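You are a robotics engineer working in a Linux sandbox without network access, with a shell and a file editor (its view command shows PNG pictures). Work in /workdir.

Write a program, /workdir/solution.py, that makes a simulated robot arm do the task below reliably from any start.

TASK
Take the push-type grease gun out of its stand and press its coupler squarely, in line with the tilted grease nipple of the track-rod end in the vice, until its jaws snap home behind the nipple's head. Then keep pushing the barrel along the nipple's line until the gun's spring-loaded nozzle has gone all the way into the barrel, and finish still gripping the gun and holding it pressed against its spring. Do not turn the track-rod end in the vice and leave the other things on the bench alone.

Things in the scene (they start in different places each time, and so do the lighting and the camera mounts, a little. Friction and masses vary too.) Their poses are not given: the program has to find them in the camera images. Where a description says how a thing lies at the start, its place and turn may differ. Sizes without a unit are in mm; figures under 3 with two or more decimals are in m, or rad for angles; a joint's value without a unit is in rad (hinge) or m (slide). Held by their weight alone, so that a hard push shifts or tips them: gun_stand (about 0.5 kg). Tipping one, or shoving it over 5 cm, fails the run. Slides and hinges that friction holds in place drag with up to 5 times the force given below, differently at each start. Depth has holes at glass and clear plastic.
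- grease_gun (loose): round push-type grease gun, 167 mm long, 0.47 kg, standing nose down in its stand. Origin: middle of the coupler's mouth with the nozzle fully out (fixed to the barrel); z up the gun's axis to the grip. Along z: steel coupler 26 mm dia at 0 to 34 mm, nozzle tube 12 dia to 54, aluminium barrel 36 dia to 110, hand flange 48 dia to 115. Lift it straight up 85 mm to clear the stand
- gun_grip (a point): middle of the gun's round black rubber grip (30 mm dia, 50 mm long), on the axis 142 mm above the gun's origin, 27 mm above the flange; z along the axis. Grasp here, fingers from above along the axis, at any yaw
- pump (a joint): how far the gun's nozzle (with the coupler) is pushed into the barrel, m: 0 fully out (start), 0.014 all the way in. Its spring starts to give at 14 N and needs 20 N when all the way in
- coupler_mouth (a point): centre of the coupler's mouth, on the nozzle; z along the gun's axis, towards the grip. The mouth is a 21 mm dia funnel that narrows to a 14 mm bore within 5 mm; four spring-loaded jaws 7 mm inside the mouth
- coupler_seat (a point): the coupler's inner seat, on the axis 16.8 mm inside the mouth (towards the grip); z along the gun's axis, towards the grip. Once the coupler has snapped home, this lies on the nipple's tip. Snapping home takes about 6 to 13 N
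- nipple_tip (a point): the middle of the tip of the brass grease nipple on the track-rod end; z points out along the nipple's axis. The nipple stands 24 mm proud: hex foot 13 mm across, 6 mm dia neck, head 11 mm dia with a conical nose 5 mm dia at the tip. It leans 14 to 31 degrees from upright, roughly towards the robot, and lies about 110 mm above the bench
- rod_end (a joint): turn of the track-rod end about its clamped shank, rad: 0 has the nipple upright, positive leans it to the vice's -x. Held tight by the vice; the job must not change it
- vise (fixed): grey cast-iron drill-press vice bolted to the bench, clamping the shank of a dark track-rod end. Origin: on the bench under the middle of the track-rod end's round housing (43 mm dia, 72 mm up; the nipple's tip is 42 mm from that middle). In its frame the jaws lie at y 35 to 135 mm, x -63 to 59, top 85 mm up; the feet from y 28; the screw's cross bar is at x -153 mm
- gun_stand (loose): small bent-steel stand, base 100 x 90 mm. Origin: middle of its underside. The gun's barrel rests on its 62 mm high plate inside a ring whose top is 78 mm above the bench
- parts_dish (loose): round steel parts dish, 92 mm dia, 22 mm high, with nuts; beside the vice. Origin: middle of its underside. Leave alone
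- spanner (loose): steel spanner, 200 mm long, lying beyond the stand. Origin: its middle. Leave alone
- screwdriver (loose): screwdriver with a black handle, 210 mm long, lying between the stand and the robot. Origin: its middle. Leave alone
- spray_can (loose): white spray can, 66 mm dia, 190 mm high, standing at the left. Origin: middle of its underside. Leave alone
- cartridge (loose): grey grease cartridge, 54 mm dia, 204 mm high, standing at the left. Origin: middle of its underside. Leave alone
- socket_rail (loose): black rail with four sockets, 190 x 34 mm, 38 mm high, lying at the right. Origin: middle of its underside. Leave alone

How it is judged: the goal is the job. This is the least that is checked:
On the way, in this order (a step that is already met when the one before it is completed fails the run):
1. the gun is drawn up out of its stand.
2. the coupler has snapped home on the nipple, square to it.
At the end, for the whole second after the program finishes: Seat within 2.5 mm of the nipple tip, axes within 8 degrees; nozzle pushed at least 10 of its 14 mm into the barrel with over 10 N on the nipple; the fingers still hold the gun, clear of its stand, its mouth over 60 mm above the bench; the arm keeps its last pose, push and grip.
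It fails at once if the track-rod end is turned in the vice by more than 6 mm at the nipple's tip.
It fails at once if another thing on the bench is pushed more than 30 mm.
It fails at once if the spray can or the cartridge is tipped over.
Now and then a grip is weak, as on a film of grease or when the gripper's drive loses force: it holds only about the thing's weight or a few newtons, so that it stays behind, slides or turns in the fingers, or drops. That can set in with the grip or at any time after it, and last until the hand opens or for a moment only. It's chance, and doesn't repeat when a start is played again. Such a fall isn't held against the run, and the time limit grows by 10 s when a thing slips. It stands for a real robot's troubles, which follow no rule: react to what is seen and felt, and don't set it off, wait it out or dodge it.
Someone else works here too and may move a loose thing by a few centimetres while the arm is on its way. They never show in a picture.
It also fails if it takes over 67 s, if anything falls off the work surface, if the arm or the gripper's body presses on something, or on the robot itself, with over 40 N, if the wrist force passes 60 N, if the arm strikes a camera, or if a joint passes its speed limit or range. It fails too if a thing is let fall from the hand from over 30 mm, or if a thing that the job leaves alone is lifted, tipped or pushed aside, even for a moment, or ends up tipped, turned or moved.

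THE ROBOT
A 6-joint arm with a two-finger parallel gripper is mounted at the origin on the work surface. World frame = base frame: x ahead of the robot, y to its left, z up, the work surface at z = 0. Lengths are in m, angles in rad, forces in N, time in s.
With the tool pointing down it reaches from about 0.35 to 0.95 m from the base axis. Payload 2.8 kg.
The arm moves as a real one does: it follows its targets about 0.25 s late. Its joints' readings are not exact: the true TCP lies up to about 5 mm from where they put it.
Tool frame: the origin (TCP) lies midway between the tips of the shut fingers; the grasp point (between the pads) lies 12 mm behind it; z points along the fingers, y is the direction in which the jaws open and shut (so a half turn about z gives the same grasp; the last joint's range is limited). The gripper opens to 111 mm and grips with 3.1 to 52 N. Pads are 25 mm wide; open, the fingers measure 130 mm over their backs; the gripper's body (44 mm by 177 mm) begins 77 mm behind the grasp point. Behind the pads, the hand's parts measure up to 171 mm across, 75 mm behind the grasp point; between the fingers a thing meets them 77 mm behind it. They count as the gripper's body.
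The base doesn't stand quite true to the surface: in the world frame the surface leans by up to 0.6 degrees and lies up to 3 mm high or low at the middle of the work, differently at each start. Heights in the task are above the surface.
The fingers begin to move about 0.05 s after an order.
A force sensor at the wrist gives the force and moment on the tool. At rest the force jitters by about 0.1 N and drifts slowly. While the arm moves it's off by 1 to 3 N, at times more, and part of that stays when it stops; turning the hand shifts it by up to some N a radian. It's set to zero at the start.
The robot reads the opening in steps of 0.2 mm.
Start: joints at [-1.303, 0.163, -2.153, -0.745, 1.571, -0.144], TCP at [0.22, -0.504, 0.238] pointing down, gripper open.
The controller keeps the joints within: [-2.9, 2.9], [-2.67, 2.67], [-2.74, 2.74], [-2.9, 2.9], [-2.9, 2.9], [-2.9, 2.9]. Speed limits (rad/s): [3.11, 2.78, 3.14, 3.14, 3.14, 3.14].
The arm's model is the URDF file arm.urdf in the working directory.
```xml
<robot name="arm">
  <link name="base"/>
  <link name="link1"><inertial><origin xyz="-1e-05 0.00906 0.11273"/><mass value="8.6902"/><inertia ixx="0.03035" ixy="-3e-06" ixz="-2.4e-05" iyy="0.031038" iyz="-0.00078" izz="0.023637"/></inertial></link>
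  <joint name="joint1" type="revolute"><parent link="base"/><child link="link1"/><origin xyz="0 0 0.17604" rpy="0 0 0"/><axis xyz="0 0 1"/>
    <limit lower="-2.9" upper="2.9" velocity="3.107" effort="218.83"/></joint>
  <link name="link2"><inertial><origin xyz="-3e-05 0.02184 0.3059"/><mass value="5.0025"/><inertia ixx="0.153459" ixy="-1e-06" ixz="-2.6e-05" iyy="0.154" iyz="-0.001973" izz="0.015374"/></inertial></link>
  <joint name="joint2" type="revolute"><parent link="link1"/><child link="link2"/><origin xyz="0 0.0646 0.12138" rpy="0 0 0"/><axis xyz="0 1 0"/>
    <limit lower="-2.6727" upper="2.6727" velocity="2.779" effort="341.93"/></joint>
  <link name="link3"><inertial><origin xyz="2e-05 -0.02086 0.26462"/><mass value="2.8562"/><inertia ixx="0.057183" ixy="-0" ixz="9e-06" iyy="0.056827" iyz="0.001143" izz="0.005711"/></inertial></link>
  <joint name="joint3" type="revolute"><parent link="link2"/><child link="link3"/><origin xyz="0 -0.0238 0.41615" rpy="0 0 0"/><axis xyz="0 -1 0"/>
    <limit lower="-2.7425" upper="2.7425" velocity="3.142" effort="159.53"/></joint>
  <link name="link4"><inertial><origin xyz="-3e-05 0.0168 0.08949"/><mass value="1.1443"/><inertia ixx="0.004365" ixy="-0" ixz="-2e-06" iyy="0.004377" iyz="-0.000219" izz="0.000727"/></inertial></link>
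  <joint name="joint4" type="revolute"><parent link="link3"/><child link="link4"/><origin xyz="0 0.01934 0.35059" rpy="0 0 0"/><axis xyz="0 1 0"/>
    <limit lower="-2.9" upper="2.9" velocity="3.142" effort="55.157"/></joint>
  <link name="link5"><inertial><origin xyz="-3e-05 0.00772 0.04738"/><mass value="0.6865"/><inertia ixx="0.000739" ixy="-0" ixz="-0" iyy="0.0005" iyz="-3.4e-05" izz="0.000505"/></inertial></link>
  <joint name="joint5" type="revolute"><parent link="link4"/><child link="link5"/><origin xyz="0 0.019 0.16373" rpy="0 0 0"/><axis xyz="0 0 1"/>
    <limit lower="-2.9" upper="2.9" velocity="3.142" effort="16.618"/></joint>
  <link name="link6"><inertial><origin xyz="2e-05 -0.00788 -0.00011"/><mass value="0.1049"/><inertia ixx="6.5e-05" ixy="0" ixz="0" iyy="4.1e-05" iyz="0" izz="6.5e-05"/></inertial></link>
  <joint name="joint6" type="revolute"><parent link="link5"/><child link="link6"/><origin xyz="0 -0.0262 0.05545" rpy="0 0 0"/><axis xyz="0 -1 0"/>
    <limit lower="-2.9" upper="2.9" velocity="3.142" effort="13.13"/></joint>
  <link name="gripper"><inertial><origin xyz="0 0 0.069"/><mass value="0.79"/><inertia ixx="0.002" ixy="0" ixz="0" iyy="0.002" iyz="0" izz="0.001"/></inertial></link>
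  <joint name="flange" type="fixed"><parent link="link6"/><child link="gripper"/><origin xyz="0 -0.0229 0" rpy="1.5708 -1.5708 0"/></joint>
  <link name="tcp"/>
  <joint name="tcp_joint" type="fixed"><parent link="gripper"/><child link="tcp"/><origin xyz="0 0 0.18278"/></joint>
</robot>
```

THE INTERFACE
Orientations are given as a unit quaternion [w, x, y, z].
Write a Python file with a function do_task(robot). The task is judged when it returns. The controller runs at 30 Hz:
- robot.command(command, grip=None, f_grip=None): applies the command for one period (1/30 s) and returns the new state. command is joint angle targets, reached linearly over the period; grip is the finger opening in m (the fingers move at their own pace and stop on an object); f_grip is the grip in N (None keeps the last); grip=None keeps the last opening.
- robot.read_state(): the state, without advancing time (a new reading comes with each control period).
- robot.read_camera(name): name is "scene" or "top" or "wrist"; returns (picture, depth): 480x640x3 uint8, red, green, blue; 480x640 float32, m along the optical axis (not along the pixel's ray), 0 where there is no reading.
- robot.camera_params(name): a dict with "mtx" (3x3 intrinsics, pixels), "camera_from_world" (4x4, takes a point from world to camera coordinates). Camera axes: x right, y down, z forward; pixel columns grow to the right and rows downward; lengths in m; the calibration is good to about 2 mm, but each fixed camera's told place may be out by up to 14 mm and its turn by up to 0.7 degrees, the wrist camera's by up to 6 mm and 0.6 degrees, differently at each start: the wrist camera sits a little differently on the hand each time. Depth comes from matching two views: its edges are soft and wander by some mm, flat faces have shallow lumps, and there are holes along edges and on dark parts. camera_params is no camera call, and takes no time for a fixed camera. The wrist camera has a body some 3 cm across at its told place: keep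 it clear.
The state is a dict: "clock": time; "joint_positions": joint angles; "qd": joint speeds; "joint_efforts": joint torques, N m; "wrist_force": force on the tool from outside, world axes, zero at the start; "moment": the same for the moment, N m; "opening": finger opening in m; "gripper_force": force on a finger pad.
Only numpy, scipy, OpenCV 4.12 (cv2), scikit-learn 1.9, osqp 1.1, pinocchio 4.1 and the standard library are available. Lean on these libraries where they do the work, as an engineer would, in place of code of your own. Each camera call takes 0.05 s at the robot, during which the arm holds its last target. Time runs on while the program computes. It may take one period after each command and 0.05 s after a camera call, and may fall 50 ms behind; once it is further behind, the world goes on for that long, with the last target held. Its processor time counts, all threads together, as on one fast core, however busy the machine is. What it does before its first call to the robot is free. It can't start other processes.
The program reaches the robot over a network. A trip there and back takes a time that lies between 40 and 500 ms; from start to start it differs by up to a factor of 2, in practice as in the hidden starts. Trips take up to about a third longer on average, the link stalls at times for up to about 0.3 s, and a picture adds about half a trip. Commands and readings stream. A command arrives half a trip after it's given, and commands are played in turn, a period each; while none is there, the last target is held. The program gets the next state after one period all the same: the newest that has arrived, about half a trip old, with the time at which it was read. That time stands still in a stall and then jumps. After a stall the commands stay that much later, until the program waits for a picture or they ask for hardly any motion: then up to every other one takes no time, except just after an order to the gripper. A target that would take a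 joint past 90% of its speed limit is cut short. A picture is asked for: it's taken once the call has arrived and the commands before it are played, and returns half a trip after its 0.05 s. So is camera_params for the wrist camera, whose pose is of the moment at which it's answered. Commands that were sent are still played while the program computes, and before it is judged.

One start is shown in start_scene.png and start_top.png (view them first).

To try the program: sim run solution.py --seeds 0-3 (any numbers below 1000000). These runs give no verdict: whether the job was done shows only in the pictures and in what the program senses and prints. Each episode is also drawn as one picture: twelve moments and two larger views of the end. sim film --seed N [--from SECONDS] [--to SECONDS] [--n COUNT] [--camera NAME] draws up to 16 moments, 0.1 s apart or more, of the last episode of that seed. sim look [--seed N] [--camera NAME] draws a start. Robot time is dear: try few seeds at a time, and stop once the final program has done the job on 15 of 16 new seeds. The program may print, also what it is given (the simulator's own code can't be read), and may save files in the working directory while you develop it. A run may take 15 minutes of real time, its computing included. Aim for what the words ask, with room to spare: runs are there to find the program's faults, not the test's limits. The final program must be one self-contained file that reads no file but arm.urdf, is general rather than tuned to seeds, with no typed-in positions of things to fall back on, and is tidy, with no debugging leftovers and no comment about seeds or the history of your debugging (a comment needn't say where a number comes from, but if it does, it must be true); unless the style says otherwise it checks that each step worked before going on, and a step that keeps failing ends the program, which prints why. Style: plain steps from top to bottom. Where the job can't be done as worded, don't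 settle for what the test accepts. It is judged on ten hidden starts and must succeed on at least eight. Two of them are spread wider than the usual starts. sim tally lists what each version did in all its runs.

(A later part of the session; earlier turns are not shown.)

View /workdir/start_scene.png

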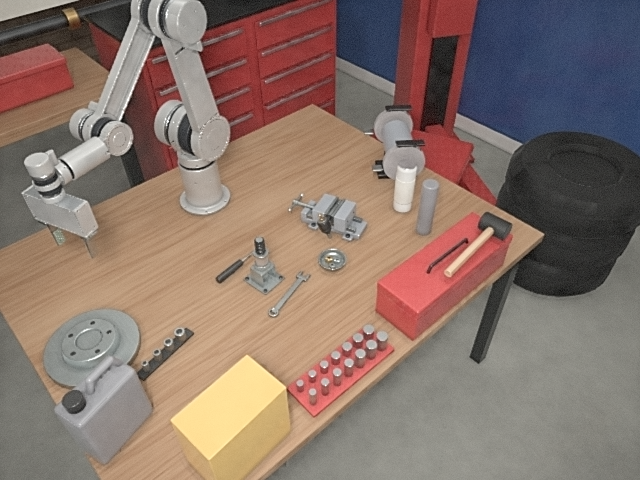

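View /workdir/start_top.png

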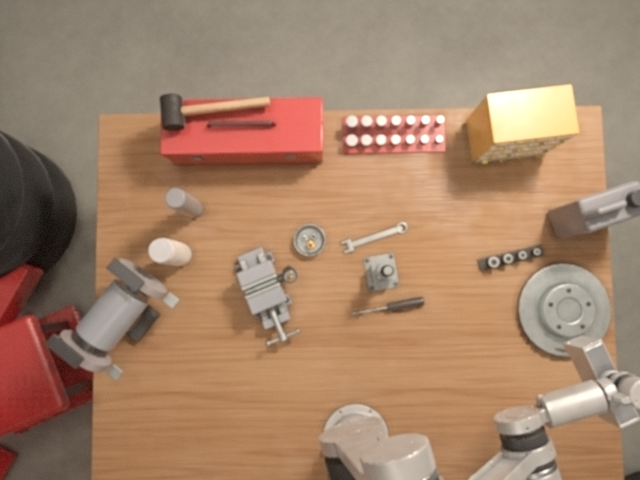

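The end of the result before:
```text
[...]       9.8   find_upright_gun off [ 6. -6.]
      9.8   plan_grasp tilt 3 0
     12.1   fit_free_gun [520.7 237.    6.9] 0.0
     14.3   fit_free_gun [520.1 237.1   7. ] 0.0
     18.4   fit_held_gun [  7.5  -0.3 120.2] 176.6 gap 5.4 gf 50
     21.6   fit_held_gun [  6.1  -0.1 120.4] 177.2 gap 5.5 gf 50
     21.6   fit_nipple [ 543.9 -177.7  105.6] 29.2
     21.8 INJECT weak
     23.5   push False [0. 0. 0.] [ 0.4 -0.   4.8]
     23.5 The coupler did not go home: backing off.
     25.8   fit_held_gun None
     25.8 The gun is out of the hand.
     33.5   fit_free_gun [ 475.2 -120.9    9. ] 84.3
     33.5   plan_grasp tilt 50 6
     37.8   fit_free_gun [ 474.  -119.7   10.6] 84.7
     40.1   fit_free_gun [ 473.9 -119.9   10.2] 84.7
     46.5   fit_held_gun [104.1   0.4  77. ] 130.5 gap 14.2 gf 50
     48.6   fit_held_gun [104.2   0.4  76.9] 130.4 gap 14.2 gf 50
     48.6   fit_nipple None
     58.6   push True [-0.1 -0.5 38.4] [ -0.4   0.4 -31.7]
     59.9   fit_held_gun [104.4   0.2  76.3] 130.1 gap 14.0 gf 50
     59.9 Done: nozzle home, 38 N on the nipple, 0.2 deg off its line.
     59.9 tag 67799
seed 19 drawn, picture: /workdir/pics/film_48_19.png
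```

```bash
cd /workdir; cat solution.py; awk 'length>100' solution.py
```

```text
"""Take the grease gun from its stand, snap it onto the nipple and push the nozzle home.

Poses are 4x4 matrices. The gun's pose has its origin at the coupler's mouth and z towards
the grip; the nipple's has its origin at the tip and z pointing out. The gun and the nipple
are both measured with the wrist camera, so that its mounting error and the arm's cancel.
"""
from collections import deque

import cv2
import numpy as np
import pinocchio as pin
from scipy.optimize import least_squares

RATE = 30
UP = np.array([0.0, 0.0, 1.0])
JOINT_LIMITS = np.array([2.9, 2.67, 2.74, 2.9, 2.9, 2.9])
OPEN, GRIP_FORCE = 0.111, 50.0
PAD_HALF_WIDTH, PAD_LENGTH, GRASP_POINT = 0.0125, 0.0515, 0.012
TRAVEL_HEIGHT = 0.26                 # of the fingertips: above the gun and the cans
APPROACH = 0.07                      # the last, straight part of the way to a grasp
LIFT = 0.115

GRIP_Z, FLANGE_Z, GUN_TOP_Z = 0.142, 0.115, 0.167
SEAT_DEPTH, STROKE = 0.0168, 0.014
SPRING_PRELOAD, SPRING_RATE = 14.0, 6.0 / STROKE
HOLD_FORCE, MAX_FORCE = 28.0, 42.0   # the spring takes 20 N; the rest bears on the end stop
TIP_FROM_HOUSING = 0.042

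# Outlines (radius, z) of the two round parts.
GUN_OUTLINE = 1e-3 * np.array([
    (0, 0), (13, 0), (13, 34), (6, 34), (6, 54), (18, 54), (18, 110), (24, 110), (24, 115),
    (15, 115), (15, 164), (13, 165), (10.5, 165.5), (10, 167), (0, 167)])
ROD_END_OUTLINE = 1e-3 * np.array([
    (21.8, -55), (21.8, -30), (19, -27.3), (16.5, -26.3), (15.5, -24), (7, -24), (7, -18.7),
    (3, -18.7), (3, -10), (5.5, -8), (5.5, -5), (2.5, 0), (0, 0)])

MAP_CELL = 0.003
MAP_CORNER = np.array([0.15, -0.6])
MAP_SHAPE = (284, 400)

MODEL = pin.buildModelFromUrdf("arm.urdf")
DATA = MODEL.createData()
TCP = MODEL.getFrameId("tcp")


class Failure(Exception):
    """The job cannot go on."""


# ---------------------------------------------------------------- geometry

def unit(v):
    return v / np.linalg.norm(v)


def angle_between(a, b):
    return np.degrees(np.arccos(np.clip(a @ b, -1, 1)))


def frame(origin, z, x_hint):
    z = unit(z)
    x = unit(x_hint - z * (x_hint @ z))
    pose = np.eye(4)
    pose[:3] = np.column_stack([x, np.cross(z, x), z, origin])
    return pose


def shift(x=0.0, y=0.0, z=0.0):
    pose = np.eye(4)
    pose[:3, 3] = x, y, z
    return pose


def turn(rotation_vector):
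    pose = np.eye(4)
    pose[:3, :3] = pin.exp3(np.asarray(rotation_vector, float))
    return pose


def apply(pose, points):
    return points @ pose[:3, :3].T + pose[:3, 3]


def local(pose, points):
    return (points - pose[:3, 3]) @ pose[:3, :3]


def outward(point):
    return unit(np.array([point[0], point[1], 0.0]))


def hover(place):
    return frame(np.r_[place[:2], TRAVEL_HEIGHT], -UP, outward(place))


def fk(q):
    pin.framesForwardKinematics(MODEL, DATA, q)
    return DATA.oMf[TCP].homogeneous.copy()


def wrist_height(q):
    pin.forwardKinematics(MODEL, DATA, q)
    return min(DATA.oMi[joint].translation[2] for joint in (4, 5, 6))


def ik(pose, q):
    """The joint angles near q that reach the pose, or None."""
    for _ in range(40):
        now = fk(q)
        error = np.r_[pose[:3, 3] - now[:3, 3], pin.log3(pose[:3, :3] @ now[:3, :3].T)]
        if np.linalg.norm(error) < 1e-6:
            return q
        jac = pin.computeFrameJacobian(MODEL, DATA, q, TCP, pin.LOCAL_WORLD_ALIGNED)
        step = np.linalg.solve(jac.T @ jac + 1e-6 * np.eye(6), jac.T @ error)
        q = q + step * min(1.0, 0.3 / np.abs(step).max())
    return None


def in_range(q, margin):
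    return q is not None and bool(np.all(np.abs(q) < JOINT_LIMITS - margin))


def reachable(pose):
    """Whether the arm reaches the pose, elbow up, with room left in every joint."""
    elbow_up = np.array([np.arctan2(pose[1, 3], pose[0, 3]), 0.3, -2.2, -1.0, 1.57, 0.0])
    return in_range(ik(pose, elbow_up), 0.1)


def joint_path(q, goal):
    """Joint angles along a path that is straight in radius, bearing and height, or None."""
    ends = []
    for pose in (fk(q), goal):
        bearing = np.arctan2(pose[1, 3], pose[0, 3])
        ends.append((bearing, turn(-bearing * UP) @ pose))
    (bearing_a, a), (bearing_b, b) = ends
    rotation = pin.log3(b[:3, :3] @ a[:3, :3].T)
    path = [q]
    for u in np.linspace(0, 1, 41)[1:]:
        pose = turn(u * rotation) @ a
        pose[:3, 3] = (1 - u) * a[:3, 3] + u * b[:3, 3]
        path.append(ik(turn(((1 - u) * bearing_a + u * bearing_b) * UP) @ pose, path[-1]))
        if not in_range(path[-1], 0.01):
            return None
    return np.array(path)


# ---------------------------------------------------------------- the robot

class Arm:
    def __init__(self, robot):
        self.robot = robot
        self.state = robot.read_state()
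        self.target = self.state["joint_positions"].copy()
        self.home = self.pose
        camera = robot.camera_params("wrist")
        self.intrinsics = camera["mtx"]
        self.mount = np.linalg.inv(camera["camera_from_world"] @ self.pose)

    @property
    def pose(self):
        return fk(self.state["joint_positions"])

    @property
    def force(self):
        return self.state["wrist_force"]

    @property
    def is_empty(self):
        """Whether the fingers have shut on nothing."""
        return self.state["opening"] < 0.02

    @property
    def is_weak(self):
        """Whether the gripper's drive has lost its force."""
        return self.state["gripper_force"] < GRIP_FORCE / 2

    def send(self, q, **grip):
        self.target = q
        self.state = self.robot.command(q, **grip)

    def hold(self, seconds, **grip):
        for _ in range(round(seconds * RATE)):
            self.send(self.target, **grip)

    def rest(self):
        """Wait for the arm to stop, and get a state from after that."""
        self.hold(0.55)
        self.robot.camera_params("wrist")    # answered once all commands have been played
        self.state = self.robot.read_state()

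    def grip(self, opening):
        seconds = 0.1 + abs(opening - self.state["opening"]) / 0.2
        self.hold(seconds, grip=opening, f_grip=GRIP_FORCE)
        self.rest()

    def move(self, goal, speed=0.5):
        """Move smoothly to a pose, at up to `speed` m/s."""
        path = joint_path(self.target, goal)
        if path is None:
            raise Failure(f"the arm cannot reach {goal[:3, 3].round(3)}")
        knots = np.linspace(0, 1, len(path))
        sweep = np.abs(np.diff(path, axis=0)).max() * (len(path) - 1)
        distance = np.linalg.norm(goal[:3, 3] - fk(self.target)[:3, 3])
        seconds = max(0.4, 1.25 * sweep, 1.875 * distance / speed, 2.4 * np.sqrt(distance))
        for t in np.linspace(0, 1, int(seconds * RATE) + 1)[1:]:
            u = t ** 3 * (10 - 15 * t + 6 * t * t)
            self.send(np.array([np.interp(u, knots, joint) for joint in path.T]))

    def wrist_points(self):
        """What the wrist camera sees once the arm is still, in the tool's frame."""
        self.hold(0.65)
        _, depth = self.robot.read_camera("wrist")
        self.state = self.robot.read_state()
        median, kernel = cv2.medianBlur(depth, 3), np.ones((3, 3), np.uint8)
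        on_edge = cv2.dilate(median, kernel) - cv2.erode(median, kernel) > 0.0055
        return apply(self.mount, back_project(np.where(on_edge, 0, depth), self.intrinsics))

    def look(self):
        """The wrist camera's points in the world, without the hand's own."""
        points = self.wrist_points()
        x, y, z = np.abs(points[:, 0]), np.abs(points[:, 1]), points[:, 2]
        hand = (x < 0.03) & (z < 0.004) & ((y > self.state["opening"] / 2 - 0.003) | (z < -0.07))
        return apply(self.pose, points[~hand])

    def centre_camera(self):
        """Correct the wrist camera's told place by where it sees the open fingers."""
        x, y, z = self.wrist_points().T
        pads = (z > -0.04) & (z < -0.012) & (np.abs(x) < 0.025)
        faces = pads & (np.abs(x) < 0.004)
        if min(np.sum(faces & (y > 0)), np.sum(faces & (y < 0))) < 30:
            raise Failure("the wrist camera does not see the fingers")
        middle = (np.median(y[faces & (y > 0)]) + np.median(y[faces & (y < 0)])) / 2
        behind_face = np.abs(y - middle) - self.state["opening"] / 2
        front = np.median(x[pads & (behind_face > 0.002)])
        pad_ends = ((behind_face > 0.001) & (behind_face < 0.0025) & (np.abs(x) < 0.005)
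                    & (np.abs(z + PAD_LENGTH) < 0.012))
        error = np.array([front - PAD_HALF_WIDTH, middle, np.median(z[pad_ends]) + PAD_LENGTH])
        if not np.linalg.norm(error) < 0.012:
            raise Failure("the fingers are not where the wrist camera should see them")
        self.mount = shift(*-error) @ self.mount

    def overhead_points(self):
        _, depth = self.robot.read_camera("top")
        camera = self.robot.camera_params("top")
        return local(camera["camera_from_world"], back_project(depth, camera["mtx"]))


# ---------------------------------------------------------------- seeing

def back_project(depth, mtx):
    v, u = np.nonzero(depth)
    z = depth[v, u]
    return np.column_stack([(u - mtx[0, 2]) / mtx[0, 0] * z, (v - mtx[1, 2]) / mtx[1, 1] * z, z])


def heights(points):
    """Height of each point above the bench, which is found among the points."""
    low = points[np.abs(points[:, 2]) < 0.04]
    low = low[::1 + len(low) // 4000]
    design = np.column_stack([low[:, :2], np.ones(len(low))])
    plane = np.array([0, 0, np.median(low[:, 2])])
    for tolerance in (0.015, 0.008, 0.004, 0.003):
        near = np.abs(design @ plane - low[:, 2]) < tolerance
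        plane = np.linalg.lstsq(design[near], low[near, 2], rcond=None)[0]
    return points[:, 2] - points[:, :2] @ plane[:2] - plane[2]


def height_map(points):
    cells = np.floor((points[:, :2] - MAP_CORNER) / MAP_CELL).astype(int)
    inside = np.all((cells >= 0) & (cells < MAP_SHAPE), axis=1)
    grid = np.full(MAP_SHAPE, -1, np.float32)
    np.maximum.at(grid, tuple(cells[inside].T), heights(points[inside]).astype(np.float32))
    for _ in range(2):
        grid = np.where(grid < -0.5, cv2.dilate(grid, np.ones((3, 3))), grid)
    return np.clip(grid, 0, 0.3)


def vice_relief(x, y):
    relief = np.full(x.shape, np.nan)
    beside_jaws = (y > 0.038) & (y < 0.132)
    relief[(np.abs(x) < 0.06) & (y > 0.148) & (y < 0.165)] = 0
    relief[(np.abs(x) > 0.032) & (np.abs(x) < 0.06) & (y > -0.03) & (y < 0.022)] = 0
    relief[beside_jaws & (np.abs(x) > 0.075) & (np.abs(x) < 0.095)] = 0.03
    relief[beside_jaws & (x > -0.06) & (x < 0.056)] = 0.085
    relief[np.hypot(x, y) < 0.02] = 0.087
    return relief


def upright_gun_relief(x, y):
    r = np.hypot(x, y)
    return np.select([r < 0.011, np.abs(r - 0.0235) < 0.0025, np.abs(r - 0.05) < 0.002],
                     [0.172, 0.105, 0.01], np.nan)


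def lying_gun_footprint(x, y):
    return np.select([(np.abs(x) < 0.08) & (np.abs(y) < 0.012), np.abs(np.abs(y) - 0.036) < 0.006],
                     [1.0, 0.0], np.nan)


def match_relief(grid, relief, reach, yaws=(0.0,)):
    """Where a shape (NaN: any height) fits a map best: rms error, place and yaw."""
    n = int(reach / MAP_CELL)
    a, b = np.mgrid[-n:n + 1, -n:n + 1] * MAP_CELL
    padded = np.pad(grid.astype(np.float32), n)
    matches = []
    for yaw in yaws:
        c, s = np.cos(yaw), np.sin(yaw)
        template = relief(c * a + s * b, c * b - s * a).astype(np.float32)
        mask = np.isfinite(template).astype(np.float32)
        error = cv2.matchTemplate(padded, np.nan_to_num(template), cv2.TM_SQDIFF, mask=mask)
        cell = np.array(np.unravel_index(error.argmin(), error.shape))
        matches.append((np.sqrt(max(error.min(), 0) / mask.sum()),
                        MAP_CORNER + (cell + 0.5) * MAP_CELL, yaw))
    return min(matches, key=lambda match: match[0])


def thin(points, voxel):
    """One point for each occupied voxel."""
    keys = np.floor(points / voxel).astype(np.int64) @ np.array([1, 1 << 20, 1 << 40])
    order = np.random.default_rng(0).permutation(len(points))
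    return points[order[np.unique(keys[order], return_index=True)[1]]]


def surface_distance(outline, pose, points):
    """Signed distance of each point from the outline turned about the pose's z axis."""
    x, y, z = local(pose, points).T
    edge = np.diff(outline, axis=0)
    dr, dz = np.hypot(x, y)[:, None] - outline[:-1, 0], z[:, None] - outline[:-1, 1]
    t = np.clip((dr * edge[:, 0] + dz * edge[:, 1]) / np.sum(edge ** 2, axis=1), 0, 1)
    squared = (dr - t * edge[:, 0]) ** 2 + (dz - t * edge[:, 1]) ** 2
    i, j = np.arange(len(points)), squared.argmin(axis=1)
    return np.sqrt(squared[i, j]) * np.sign(dr[i, j] * edge[j, 1] - dz[i, j] * edge[j, 0])


def fit_outline(outline, pose, points):
    """Refine a round part's pose. Returns it and the number of points within 1 mm of it."""
    def moved(step):
        return pose @ shift(*step[:3]) @ turn([step[3], step[4], 0])

    for band in (0.008, 0.004, 0.002):
        near = points[np.abs(surface_distance(outline, pose, points)) < band]
        if len(near) < 50:
            return pose, 0
        near = near[::1 + len(near) // 1500]
        pose = moved(least_squares(lambda step: surface_distance(outline, moved(step), near),
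                                   np.zeros(5), loss="cauchy", f_scale=band / 4,
                                   x_scale=[1, 1, 1, 20, 20], max_nfev=10).x)
    return pose, int(np.sum(np.abs(surface_distance(outline, pose, points)) < 0.001))


def fit_nipple(points, guess):
    """The nipple's pose, or None. The guess's x axis is the vice's, so the shank is at +y."""
    x, y, z = local(guess, points).T
    near = (np.hypot(x, y) < 0.03) & (z > -0.042) & (z < 0.012) & (y < 0.017)
    points = thin(points[near], 0.0008)
    pose, support = fit_outline(ROD_END_OUTLINE, guess, points)
    return pose if support > max(400, 0.5 * len(points)) else None


def fit_gun(points, guesses):
    """The gun's pose, refined from the guess that suits the points best, or None."""
    middle = np.mean([apply(guess, GUN_TOP_Z / 2 * UP) for guess in guesses], axis=0)
    points = thin(points[np.linalg.norm(points - middle, axis=1) < 0.12], 0.002)
    sample = points[::1 + len(points) // 600]
    guess = max(guesses, key=lambda pose: np.sum(
        np.abs(surface_distance(GUN_OUTLINE, pose, sample)) < 0.003))
    pose, support = fit_outline(GUN_OUTLINE, guess, points)
    return pose if support > 250 else None


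def is_upright(gun):
    return angle_between(gun[:3, 2], UP) < 6


def fit_free_gun(points, guesses):
    """The pose of the gun in its stand or on the bench, or None."""
    floor = 0.084 if is_upright(guesses[0]) else 0.006      # leaves out the stand, or the bench
    gun = fit_gun(points[heights(points) > floor], guesses)
    if gun is not None and is_upright(gun):
        return frame(apply(gun, GRIP_Z * UP) - GRIP_Z * UP, UP, gun[:3, 0])
    return gun


def fit_held_gun(arm, points, last):
    """The gun's pose in the tool's frame, or None. It may have slid or turned since `last`."""
< truncated lines 386-392 >
...(gun[:3, 2], [0, 1, 0]))


def flange_gap(held):
    """How far the fingertips are above the flange, along the gun."""
    return local(held, np.zeros(3))[2] - FLANGE_Z


def has_turned(held, before):
    return held is None or angle_between(held[:3, 2], before[:3, 2]) > 5


# ---------------------------------------------------------------- planning the grasp

def grasp(tilt):
    """The gun's pose in the tool's frame, with the pads along the grip just above the flange."""
    pivot = FLANGE_Z + 0.005 + GRASP_POINT * np.cos(tilt) + PAD_HALF_WIDTH * np.sin(tilt)
    return shift(z=-GRASP_POINT) @ turn([0, tilt, 0]) @ turn([np.pi, 0, 0]) @ shift(z=-pivot)


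def hand_for(gun, held):
    return gun @ np.linalg.inv(held)


def standoff(nipple):
    """Where the gun waits: short of the nipple and beside it, so that the camera sees both."""
    return nipple @ shift(y=-0.035, z=0.03)


def suits_nipple(held, nipple):
    return all(reachable(hand_for(gun, held))
               for gun in (standoff(nipple), nipple @ shift(z=0.02), nipple @ shift(z=-0.04)))


def hand_is_clear(arm, hand, opening, obstacles):
    """Whether the fingers, the gripper's body and the camera can come in along the tool's z."""
    x, y, z = local(hand, obstacles).T
    fingers = (np.abs(x) < 0.015) & (np.abs(np.abs(y) - opening / 2 - 0.004) < 0.007) & (z < 0.002)
    body = (np.abs(x) < 0.032) & (np.abs(y) < 0.098) & (z < -0.078)
    camera_x, camera_y, camera_z = arm.mount[:3, 3]
    camera = (np.hypot(x - camera_x, y - camera_y) < 0.03) & (z < camera_z + 0.026)
    return np.sum(fingers | body | camera) < 5


def plan_grasp(arm, gun, points, nipple):
    """The gun's pose turned to face the hand, the grasp and the opening to come in with.

    The fingers go along the gun's axis. They are tilted from it only as far as is needed to keep
    the elbow in range at the nipple, or to get at a gun that has fallen over.
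    """
    obstacles = thin(points[np.abs(surface_distance(GUN_OUTLINE, gun, points)) > 0.006], 0.003)
    if is_upright(gun):
        facing, opening, tilts = outward(gun[:3, 3]), OPEN, np.arange(0, 46, 3)
        turns = (0, 25, -25, 50, -50, 75, -75)
    else:
        facing, opening, tilts = UP, 0.055, np.arange(50, 111, 10)
        turns = (0, 15, -15, 30, -30)
    for held in map(grasp, np.radians(tilts)):
        if not suits_nipple(held, nipple):
            continue
        for angle in np.radians(turns):
            turned = frame(gun[:3, 3], gun[:3, 2], facing) @ turn(angle * UP)
            hand = hand_for(turned, held)
            if not hand_is_clear(arm, hand, opening, obstacles):
                continue
            path = joint_path(arm.target, hand @ shift(z=-APPROACH))
            path = None if path is None else joint_path(path[-1], hand)
            if path is not None and wrist_height(path[-1]) > 0.15:
                return turned, held, opening
    raise Failure("there is no clear grasp of the gun that also reaches the nipple")


# ---------------------------------------------------------------- the steps

def survey_bench(arm):
    """From above: a height map, the rod end's rough place, the vice's x axis, the gun's place."""
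    for _ in range(3):
        bench = height_map(arm.overhead_points())
        vice_error, housing, yaw = match_relief(bench, vice_relief, 0.18,
                                                np.radians(np.arange(-90, 91, 6)))
        gun_error, place, _ = match_relief(bench, upright_gun_relief, 0.054)
        if vice_error < 0.018 and gun_error < 0.037:
            return bench, housing, np.array([np.cos(yaw), np.sin(yaw), 0]), place
    raise Failure("the vice and the gun were not both found from above")


def measure_nipple(arm, housing, vice_x):
    above = frame(np.r_[housing, TRAVEL_HEIGHT], -UP, vice_x)
    arm.move(above, speed=0.8)
    arm.move(frame(np.r_[housing - 0.02 * vice_x[:2], 0.17], -UP, vice_x))
    arm.centre_camera()
    usual_axis = turn(-np.radians(22) * np.cross(UP, vice_x))[:3, 2]
    for _ in range(3):
        points = arm.look()
        height = heights(points)
        near = (np.linalg.norm(points[:, :2] - housing, axis=1) < 0.06) & (height < 0.125)
        if np.sum(near & (height > 0.1)) < 20:
            continue
        tip = np.median(points[near][np.argsort(height[near])[-20:]], axis=0)
        nipple = fit_nipple(points, frame(tip, usual_axis, vice_x))
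        if nipple is not None:
            arm.move(above)
            return nipple
    raise Failure("the nipple was not found")


def find_upright_gun(arm, place):
    """Look down on a place. Returns the pose of the gun standing there, or None, and the view."""
    arm.move(hover(place))
    points = arm.look()
    around = np.linalg.norm(points[:, :2] - place, axis=1) < 0.13
    error, place, _ = match_relief(height_map(points[around]), upright_gun_relief, 0.054)
    cap = points[np.linalg.norm(points[:, :2] - place, axis=1) < 0.01]
    if error > 0.045 or len(cap) == 0:
        return None, points
    guess = frame(np.r_[place, np.percentile(cap[:, 2], 75) - GUN_TOP_Z], UP, outward(place))
    return fit_free_gun(points, [guess]), points


def find_lost_gun(arm, bench, overhead_error):
    """Find the gun by what has changed on the bench. Returns its pose, or None, and the view."""
    arm.move(shift(z=max(0, TRAVEL_HEIGHT - arm.pose[2, 3])) @ fk(arm.target))
    arm.move(arm.home, speed=0.9)
    arm.hold(0.5)
    now = height_map(arm.overhead_points())
    error, place, _ = match_relief(now, upright_gun_relief, 0.054)
    if error < 0.037:
        return find_upright_gun(arm, place - overhead_error)
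    _, place, yaw = match_relief(now - bench > 0.012, lying_gun_footprint, 0.095,
                                 np.radians(np.arange(0, 180, 8)))
    place = place - overhead_error
    arm.move(hover(place), speed=0.9)
    points = arm.look()
    barrel = points[np.linalg.norm(points[:, :2] - place, axis=1) < 0.015]
    if len(barrel) == 0:
        return None, points
    middle = np.r_[place, np.percentile(barrel[:, 2], 85) - 0.018]
    lying = frame(middle, np.array([np.cos(yaw), np.sin(yaw), 0]), UP)
    guesses = [lying @ shift(y=across, z=along) @ turn([swing, 0, 0]) @ turn([0, pitch, 0])
               @ shift(z=-GUN_TOP_Z / 2)
               for across in np.arange(-0.012, 0.013, 0.006)
               for along in np.arange(-0.016, 0.017, 0.008)
               for swing in np.radians([-8, 0, 8, 172, 180, 188])
               for pitch in np.radians([-8, 5, 18, 32])]
    return fit_free_gun(points, guesses), points


def take_gun(arm, gun, held, opening):
    """Line the hand up with the gun, grip it and lift it. Returns where the gun was, or None."""
    arm.send(arm.target, grip=opening)
    offsets = np.arange(-0.04, 0.041, 0.008)
    for _ in range(6):
        hand = hand_for(gun, held)
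        x, y, z = local(hand, arm.pose[:3, 3])
        if np.hypot(x, y) < 0.01 and z > -APPROACH - 0.01:
            arm.move(hand, speed=0.15)
        else:
            arm.move(hand @ shift(z=-APPROACH))
        gun = fit_free_gun(arm.look(), [shift(x, y) @ gun for x in offsets for y in offsets])
        if gun is None:
            arm.move(hand @ shift(z=-APPROACH))
            return None
        if np.linalg.norm(hand_for(gun, held)[:3, 3] - arm.pose[:3, 3]) < 0.002:
            break
    else:
        raise Failure("the hand could not be lined up with the gun")

    arm.grip(0.0)
    if is_upright(gun):
        arm.move(shift(z=LIFT) @ hand, speed=0.2)
    else:
        arm.move(shift(z=0.15) @ hand, speed=0.25)
        arm.move(hover(hand[:3, 3]))
    return gun


def put_back(arm, stand, held):
    """Lower a loosely held gun into its stand. False if it is lost on the way."""
    arm.move(shift(z=0.03) @ fk(arm.target))
    arm.move(hand_for(shift(z=LIFT + 0.01) @ stand, held))
    held = fit_held_gun(arm, arm.look(), held)
    if arm.is_empty:
        return False
    if held is None:
        raise Failure("what the fingers hold is not recognised as the gun")
    arm.move(hand_for(shift(z=0.085) @ stand, held), speed=0.15)    # just above the ring
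    arm.move(hand_for(shift(z=0.058) @ stand, held), speed=0.1)     # just above the plate
    arm.rest()
    zero = arm.force
    arm.move(hand_for(shift(z=0.046) @ stand, held), speed=0.05)    # through the plate's hole
    arm.rest()
    if (arm.force - zero)[2] > 8:
        raise Failure("the gun will not go back into its stand")
    arm.move(hand_for(shift(z=0.003) @ stand, held), speed=0.1)
    arm.hold(0.5)
    return True


def push(arm, nipple, held, zero, depth, free_depth):
    """Push the gun along the nipple's line until its nozzle is hard against the end stop.

    Depths say how far the gun's origin is past the nipple's tip. `free_depth` is a depth at which
    the nozzle can still be fully out, so the end stop lies at least a stroke beyond it.
    """
    aside = np.zeros(2)

    def feel():
        return (arm.force - zero) @ nipple[:3, :3], -local(nipple, (arm.pose @ held)[:3, 3])[2]

    def advance():
        q = ik(hand_for(nipple @ shift(*aside, -depth), held), arm.target)
        if not in_range(q, 0.01):
            raise Failure("the arm ran out of range along the nipple's line")
        arm.send(q)

    # Steadily through the snap and the stroke, giving way to sideways forces.
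    recent = deque([feel()[0][2]], maxlen=5)
    while depth < free_depth + STROKE + 0.001 and recent[-1] < HOLD_FORCE:
        force, reached = feel()
        recent.append(force[2])
        most_compression = max(0, max(recent) + 1.5 - SPRING_PRELOAD) / SPRING_RATE
        free_depth = max(free_depth, reached - most_compression)
        bad_start = reached < 0.004 and (force[2] > SPRING_PRELOAD or arm.is_weak)
        met_nothing = free_depth > SEAT_DEPTH + flange_gap(held) + 0.007
        if bad_start or met_nothing or arm.is_empty or np.linalg.norm(force[:2]) > 15:
            return False
        aside = np.clip(aside + 0.0003 / RATE * force[:2], -0.005, 0.005)
        depth += 0.007 / RATE
        advance()

    # Onto the stop in small steps, sized by how far the arm gives under the present force.
    for _ in range(20):
        arm.rest()
        force, reached = feel()
        if arm.is_empty:
            return False
        if force[2] > MAX_FORCE:
            depth -= 0.0007
        elif force[2] > HOLD_FORCE - 2.5:
            return True
        else:
            step = (depth - reached) * (HOLD_FORCE / max(force[2], 10) - 1)
            depth += np.clip(step + max(0, free_depth + STROKE - reached), 0.0004, 0.0015)
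        advance()
    return False


def couple(arm, nipple, held):
    """Snap the coupler on and push the nozzle home. True once sight and feel both confirm it."""
    depth = free_depth = -0.004
    in_the_air = arm.force
    arm.move(hand_for(nipple @ shift(z=0.02), held))
    arm.move(hand_for(nipple @ shift(z=-depth), held))
    arm.rest()
    zero = arm.force
    if (zero - in_the_air) @ nipple[:3, 2] > 5:
        return False

    for _ in range(3):
        if not push(arm, nipple, held, zero, depth, free_depth):
            return False
        held = fit_held_gun(arm, arm.look(), held)
        if held is None:
            return False
        gun = np.linalg.inv(nipple) @ arm.pose @ held
        depth, lean = -gun[2, 3], angle_between(gun[:3, 2], UP)
        short = SEAT_DEPTH + STROKE - depth
        force = (arm.force - zero) @ nipple[:3, 2]
        if np.linalg.norm(gun[:2, 3]) > 0.008 or abs(short) > 0.01:
            return False
        if lean < 4 and short < 0.003 and force > HOLD_FORCE - 4:
            print(f"Done: nozzle home, {force:.0f} N on the nipple, {lean:.1f} deg off its line.")
            return True

        # The gun has moved in the fingers: ease off, square it up and push again.
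        free_depth, depth = depth - STROKE, depth - 0.005
        arm.move(hand_for(nipple @ shift(z=-depth), held), speed=0.04)
    return False


def carry_and_couple(arm, nipple, held, can_put_back):
    """Bring the gun to the nipple and press it home. False if it has to be taken up afresh."""
    for _ in range(3):
        arm.move(hand_for(standoff(nipple), held))
        points = arm.look()
        before, held = held, fit_held_gun(arm, points, held)
        if held is None or can_put_back and (arm.is_weak or has_turned(held, before)):
            return False

        # Seen beside the gun, the tip is free of the camera's and the arm's errors.
        target, seen = nipple.copy(), fit_nipple(points, nipple)
        if seen is not None and angle_between(seen[:3, 2], nipple[:3, 2]) < 5:
            target[:3, 3] = seen[:3, 3]
        if couple(arm, target, held):
            return True
        print("The coupler did not go home: backing off.")
        gun = fk(arm.target) @ held
        arm.move(hand_for(gun @ shift(z=0.025 - local(nipple, gun[:3, 3])[2]), held), speed=0.08)
    raise Failure("the coupler would not go home on the nipple")


def do_job(arm):
    # 1. Find the vice and the gun from above, then measure the nipple from close by.
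    bench, housing, vice_x, place = survey_bench(arm)
    nipple = measure_nipple(arm, housing, vice_x)
    overhead_error = housing - apply(nipple, -TIP_FROM_HOUSING * UP)[:2]

    # 2. Measure the gun from close by.
    gun, view = find_upright_gun(arm, place - overhead_error)

    for _ in range(4):
        if gun is None:
            gun, view = find_lost_gun(arm, bench, overhead_error)
            if gun is None:
                continue

        # 3. Take the gun and see how it sits in the hand.
        gun, planned, opening = plan_grasp(arm, gun, view, nipple)
        gun = take_gun(arm, gun, planned, opening)
        if gun is None:
            continue
        from_stand = is_upright(gun)
        held = fit_held_gun(arm, arm.look(), planned)
        loose = (arm.is_weak or has_turned(held, planned)
                 or abs(flange_gap(held) - flange_gap(planned)) > 0.003)

        # 4. Press it home. A gun that is loose over its stand is gripped afresh first.
        carried = held is not None and not (loose and from_stand)
        if carried and carry_and_couple(arm, nipple, held, from_stand):
            return

        # 5. After a slip: put the gun back if it is still in the hand, or else look for it.
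        if not arm.is_empty and not from_stand:
            raise Failure("the gun does not stay put in the fingers")
        in_stand = not arm.is_empty and put_back(arm, gun, planned)
        print("The gun slipped: gripping it afresh." if in_stand else "The gun is out of the hand.")
        arm.grip(OPEN)
        if not in_stand:
            gun, view = (None, None) if carried else find_upright_gun(arm, gun[:2, 3])
    raise Failure("the gun could not be brought to the nipple in four tries")


def do_task(robot):
    try:
        do_job(Arm(robot))
    except Failure as why:
        print("Stopped:", why)
```

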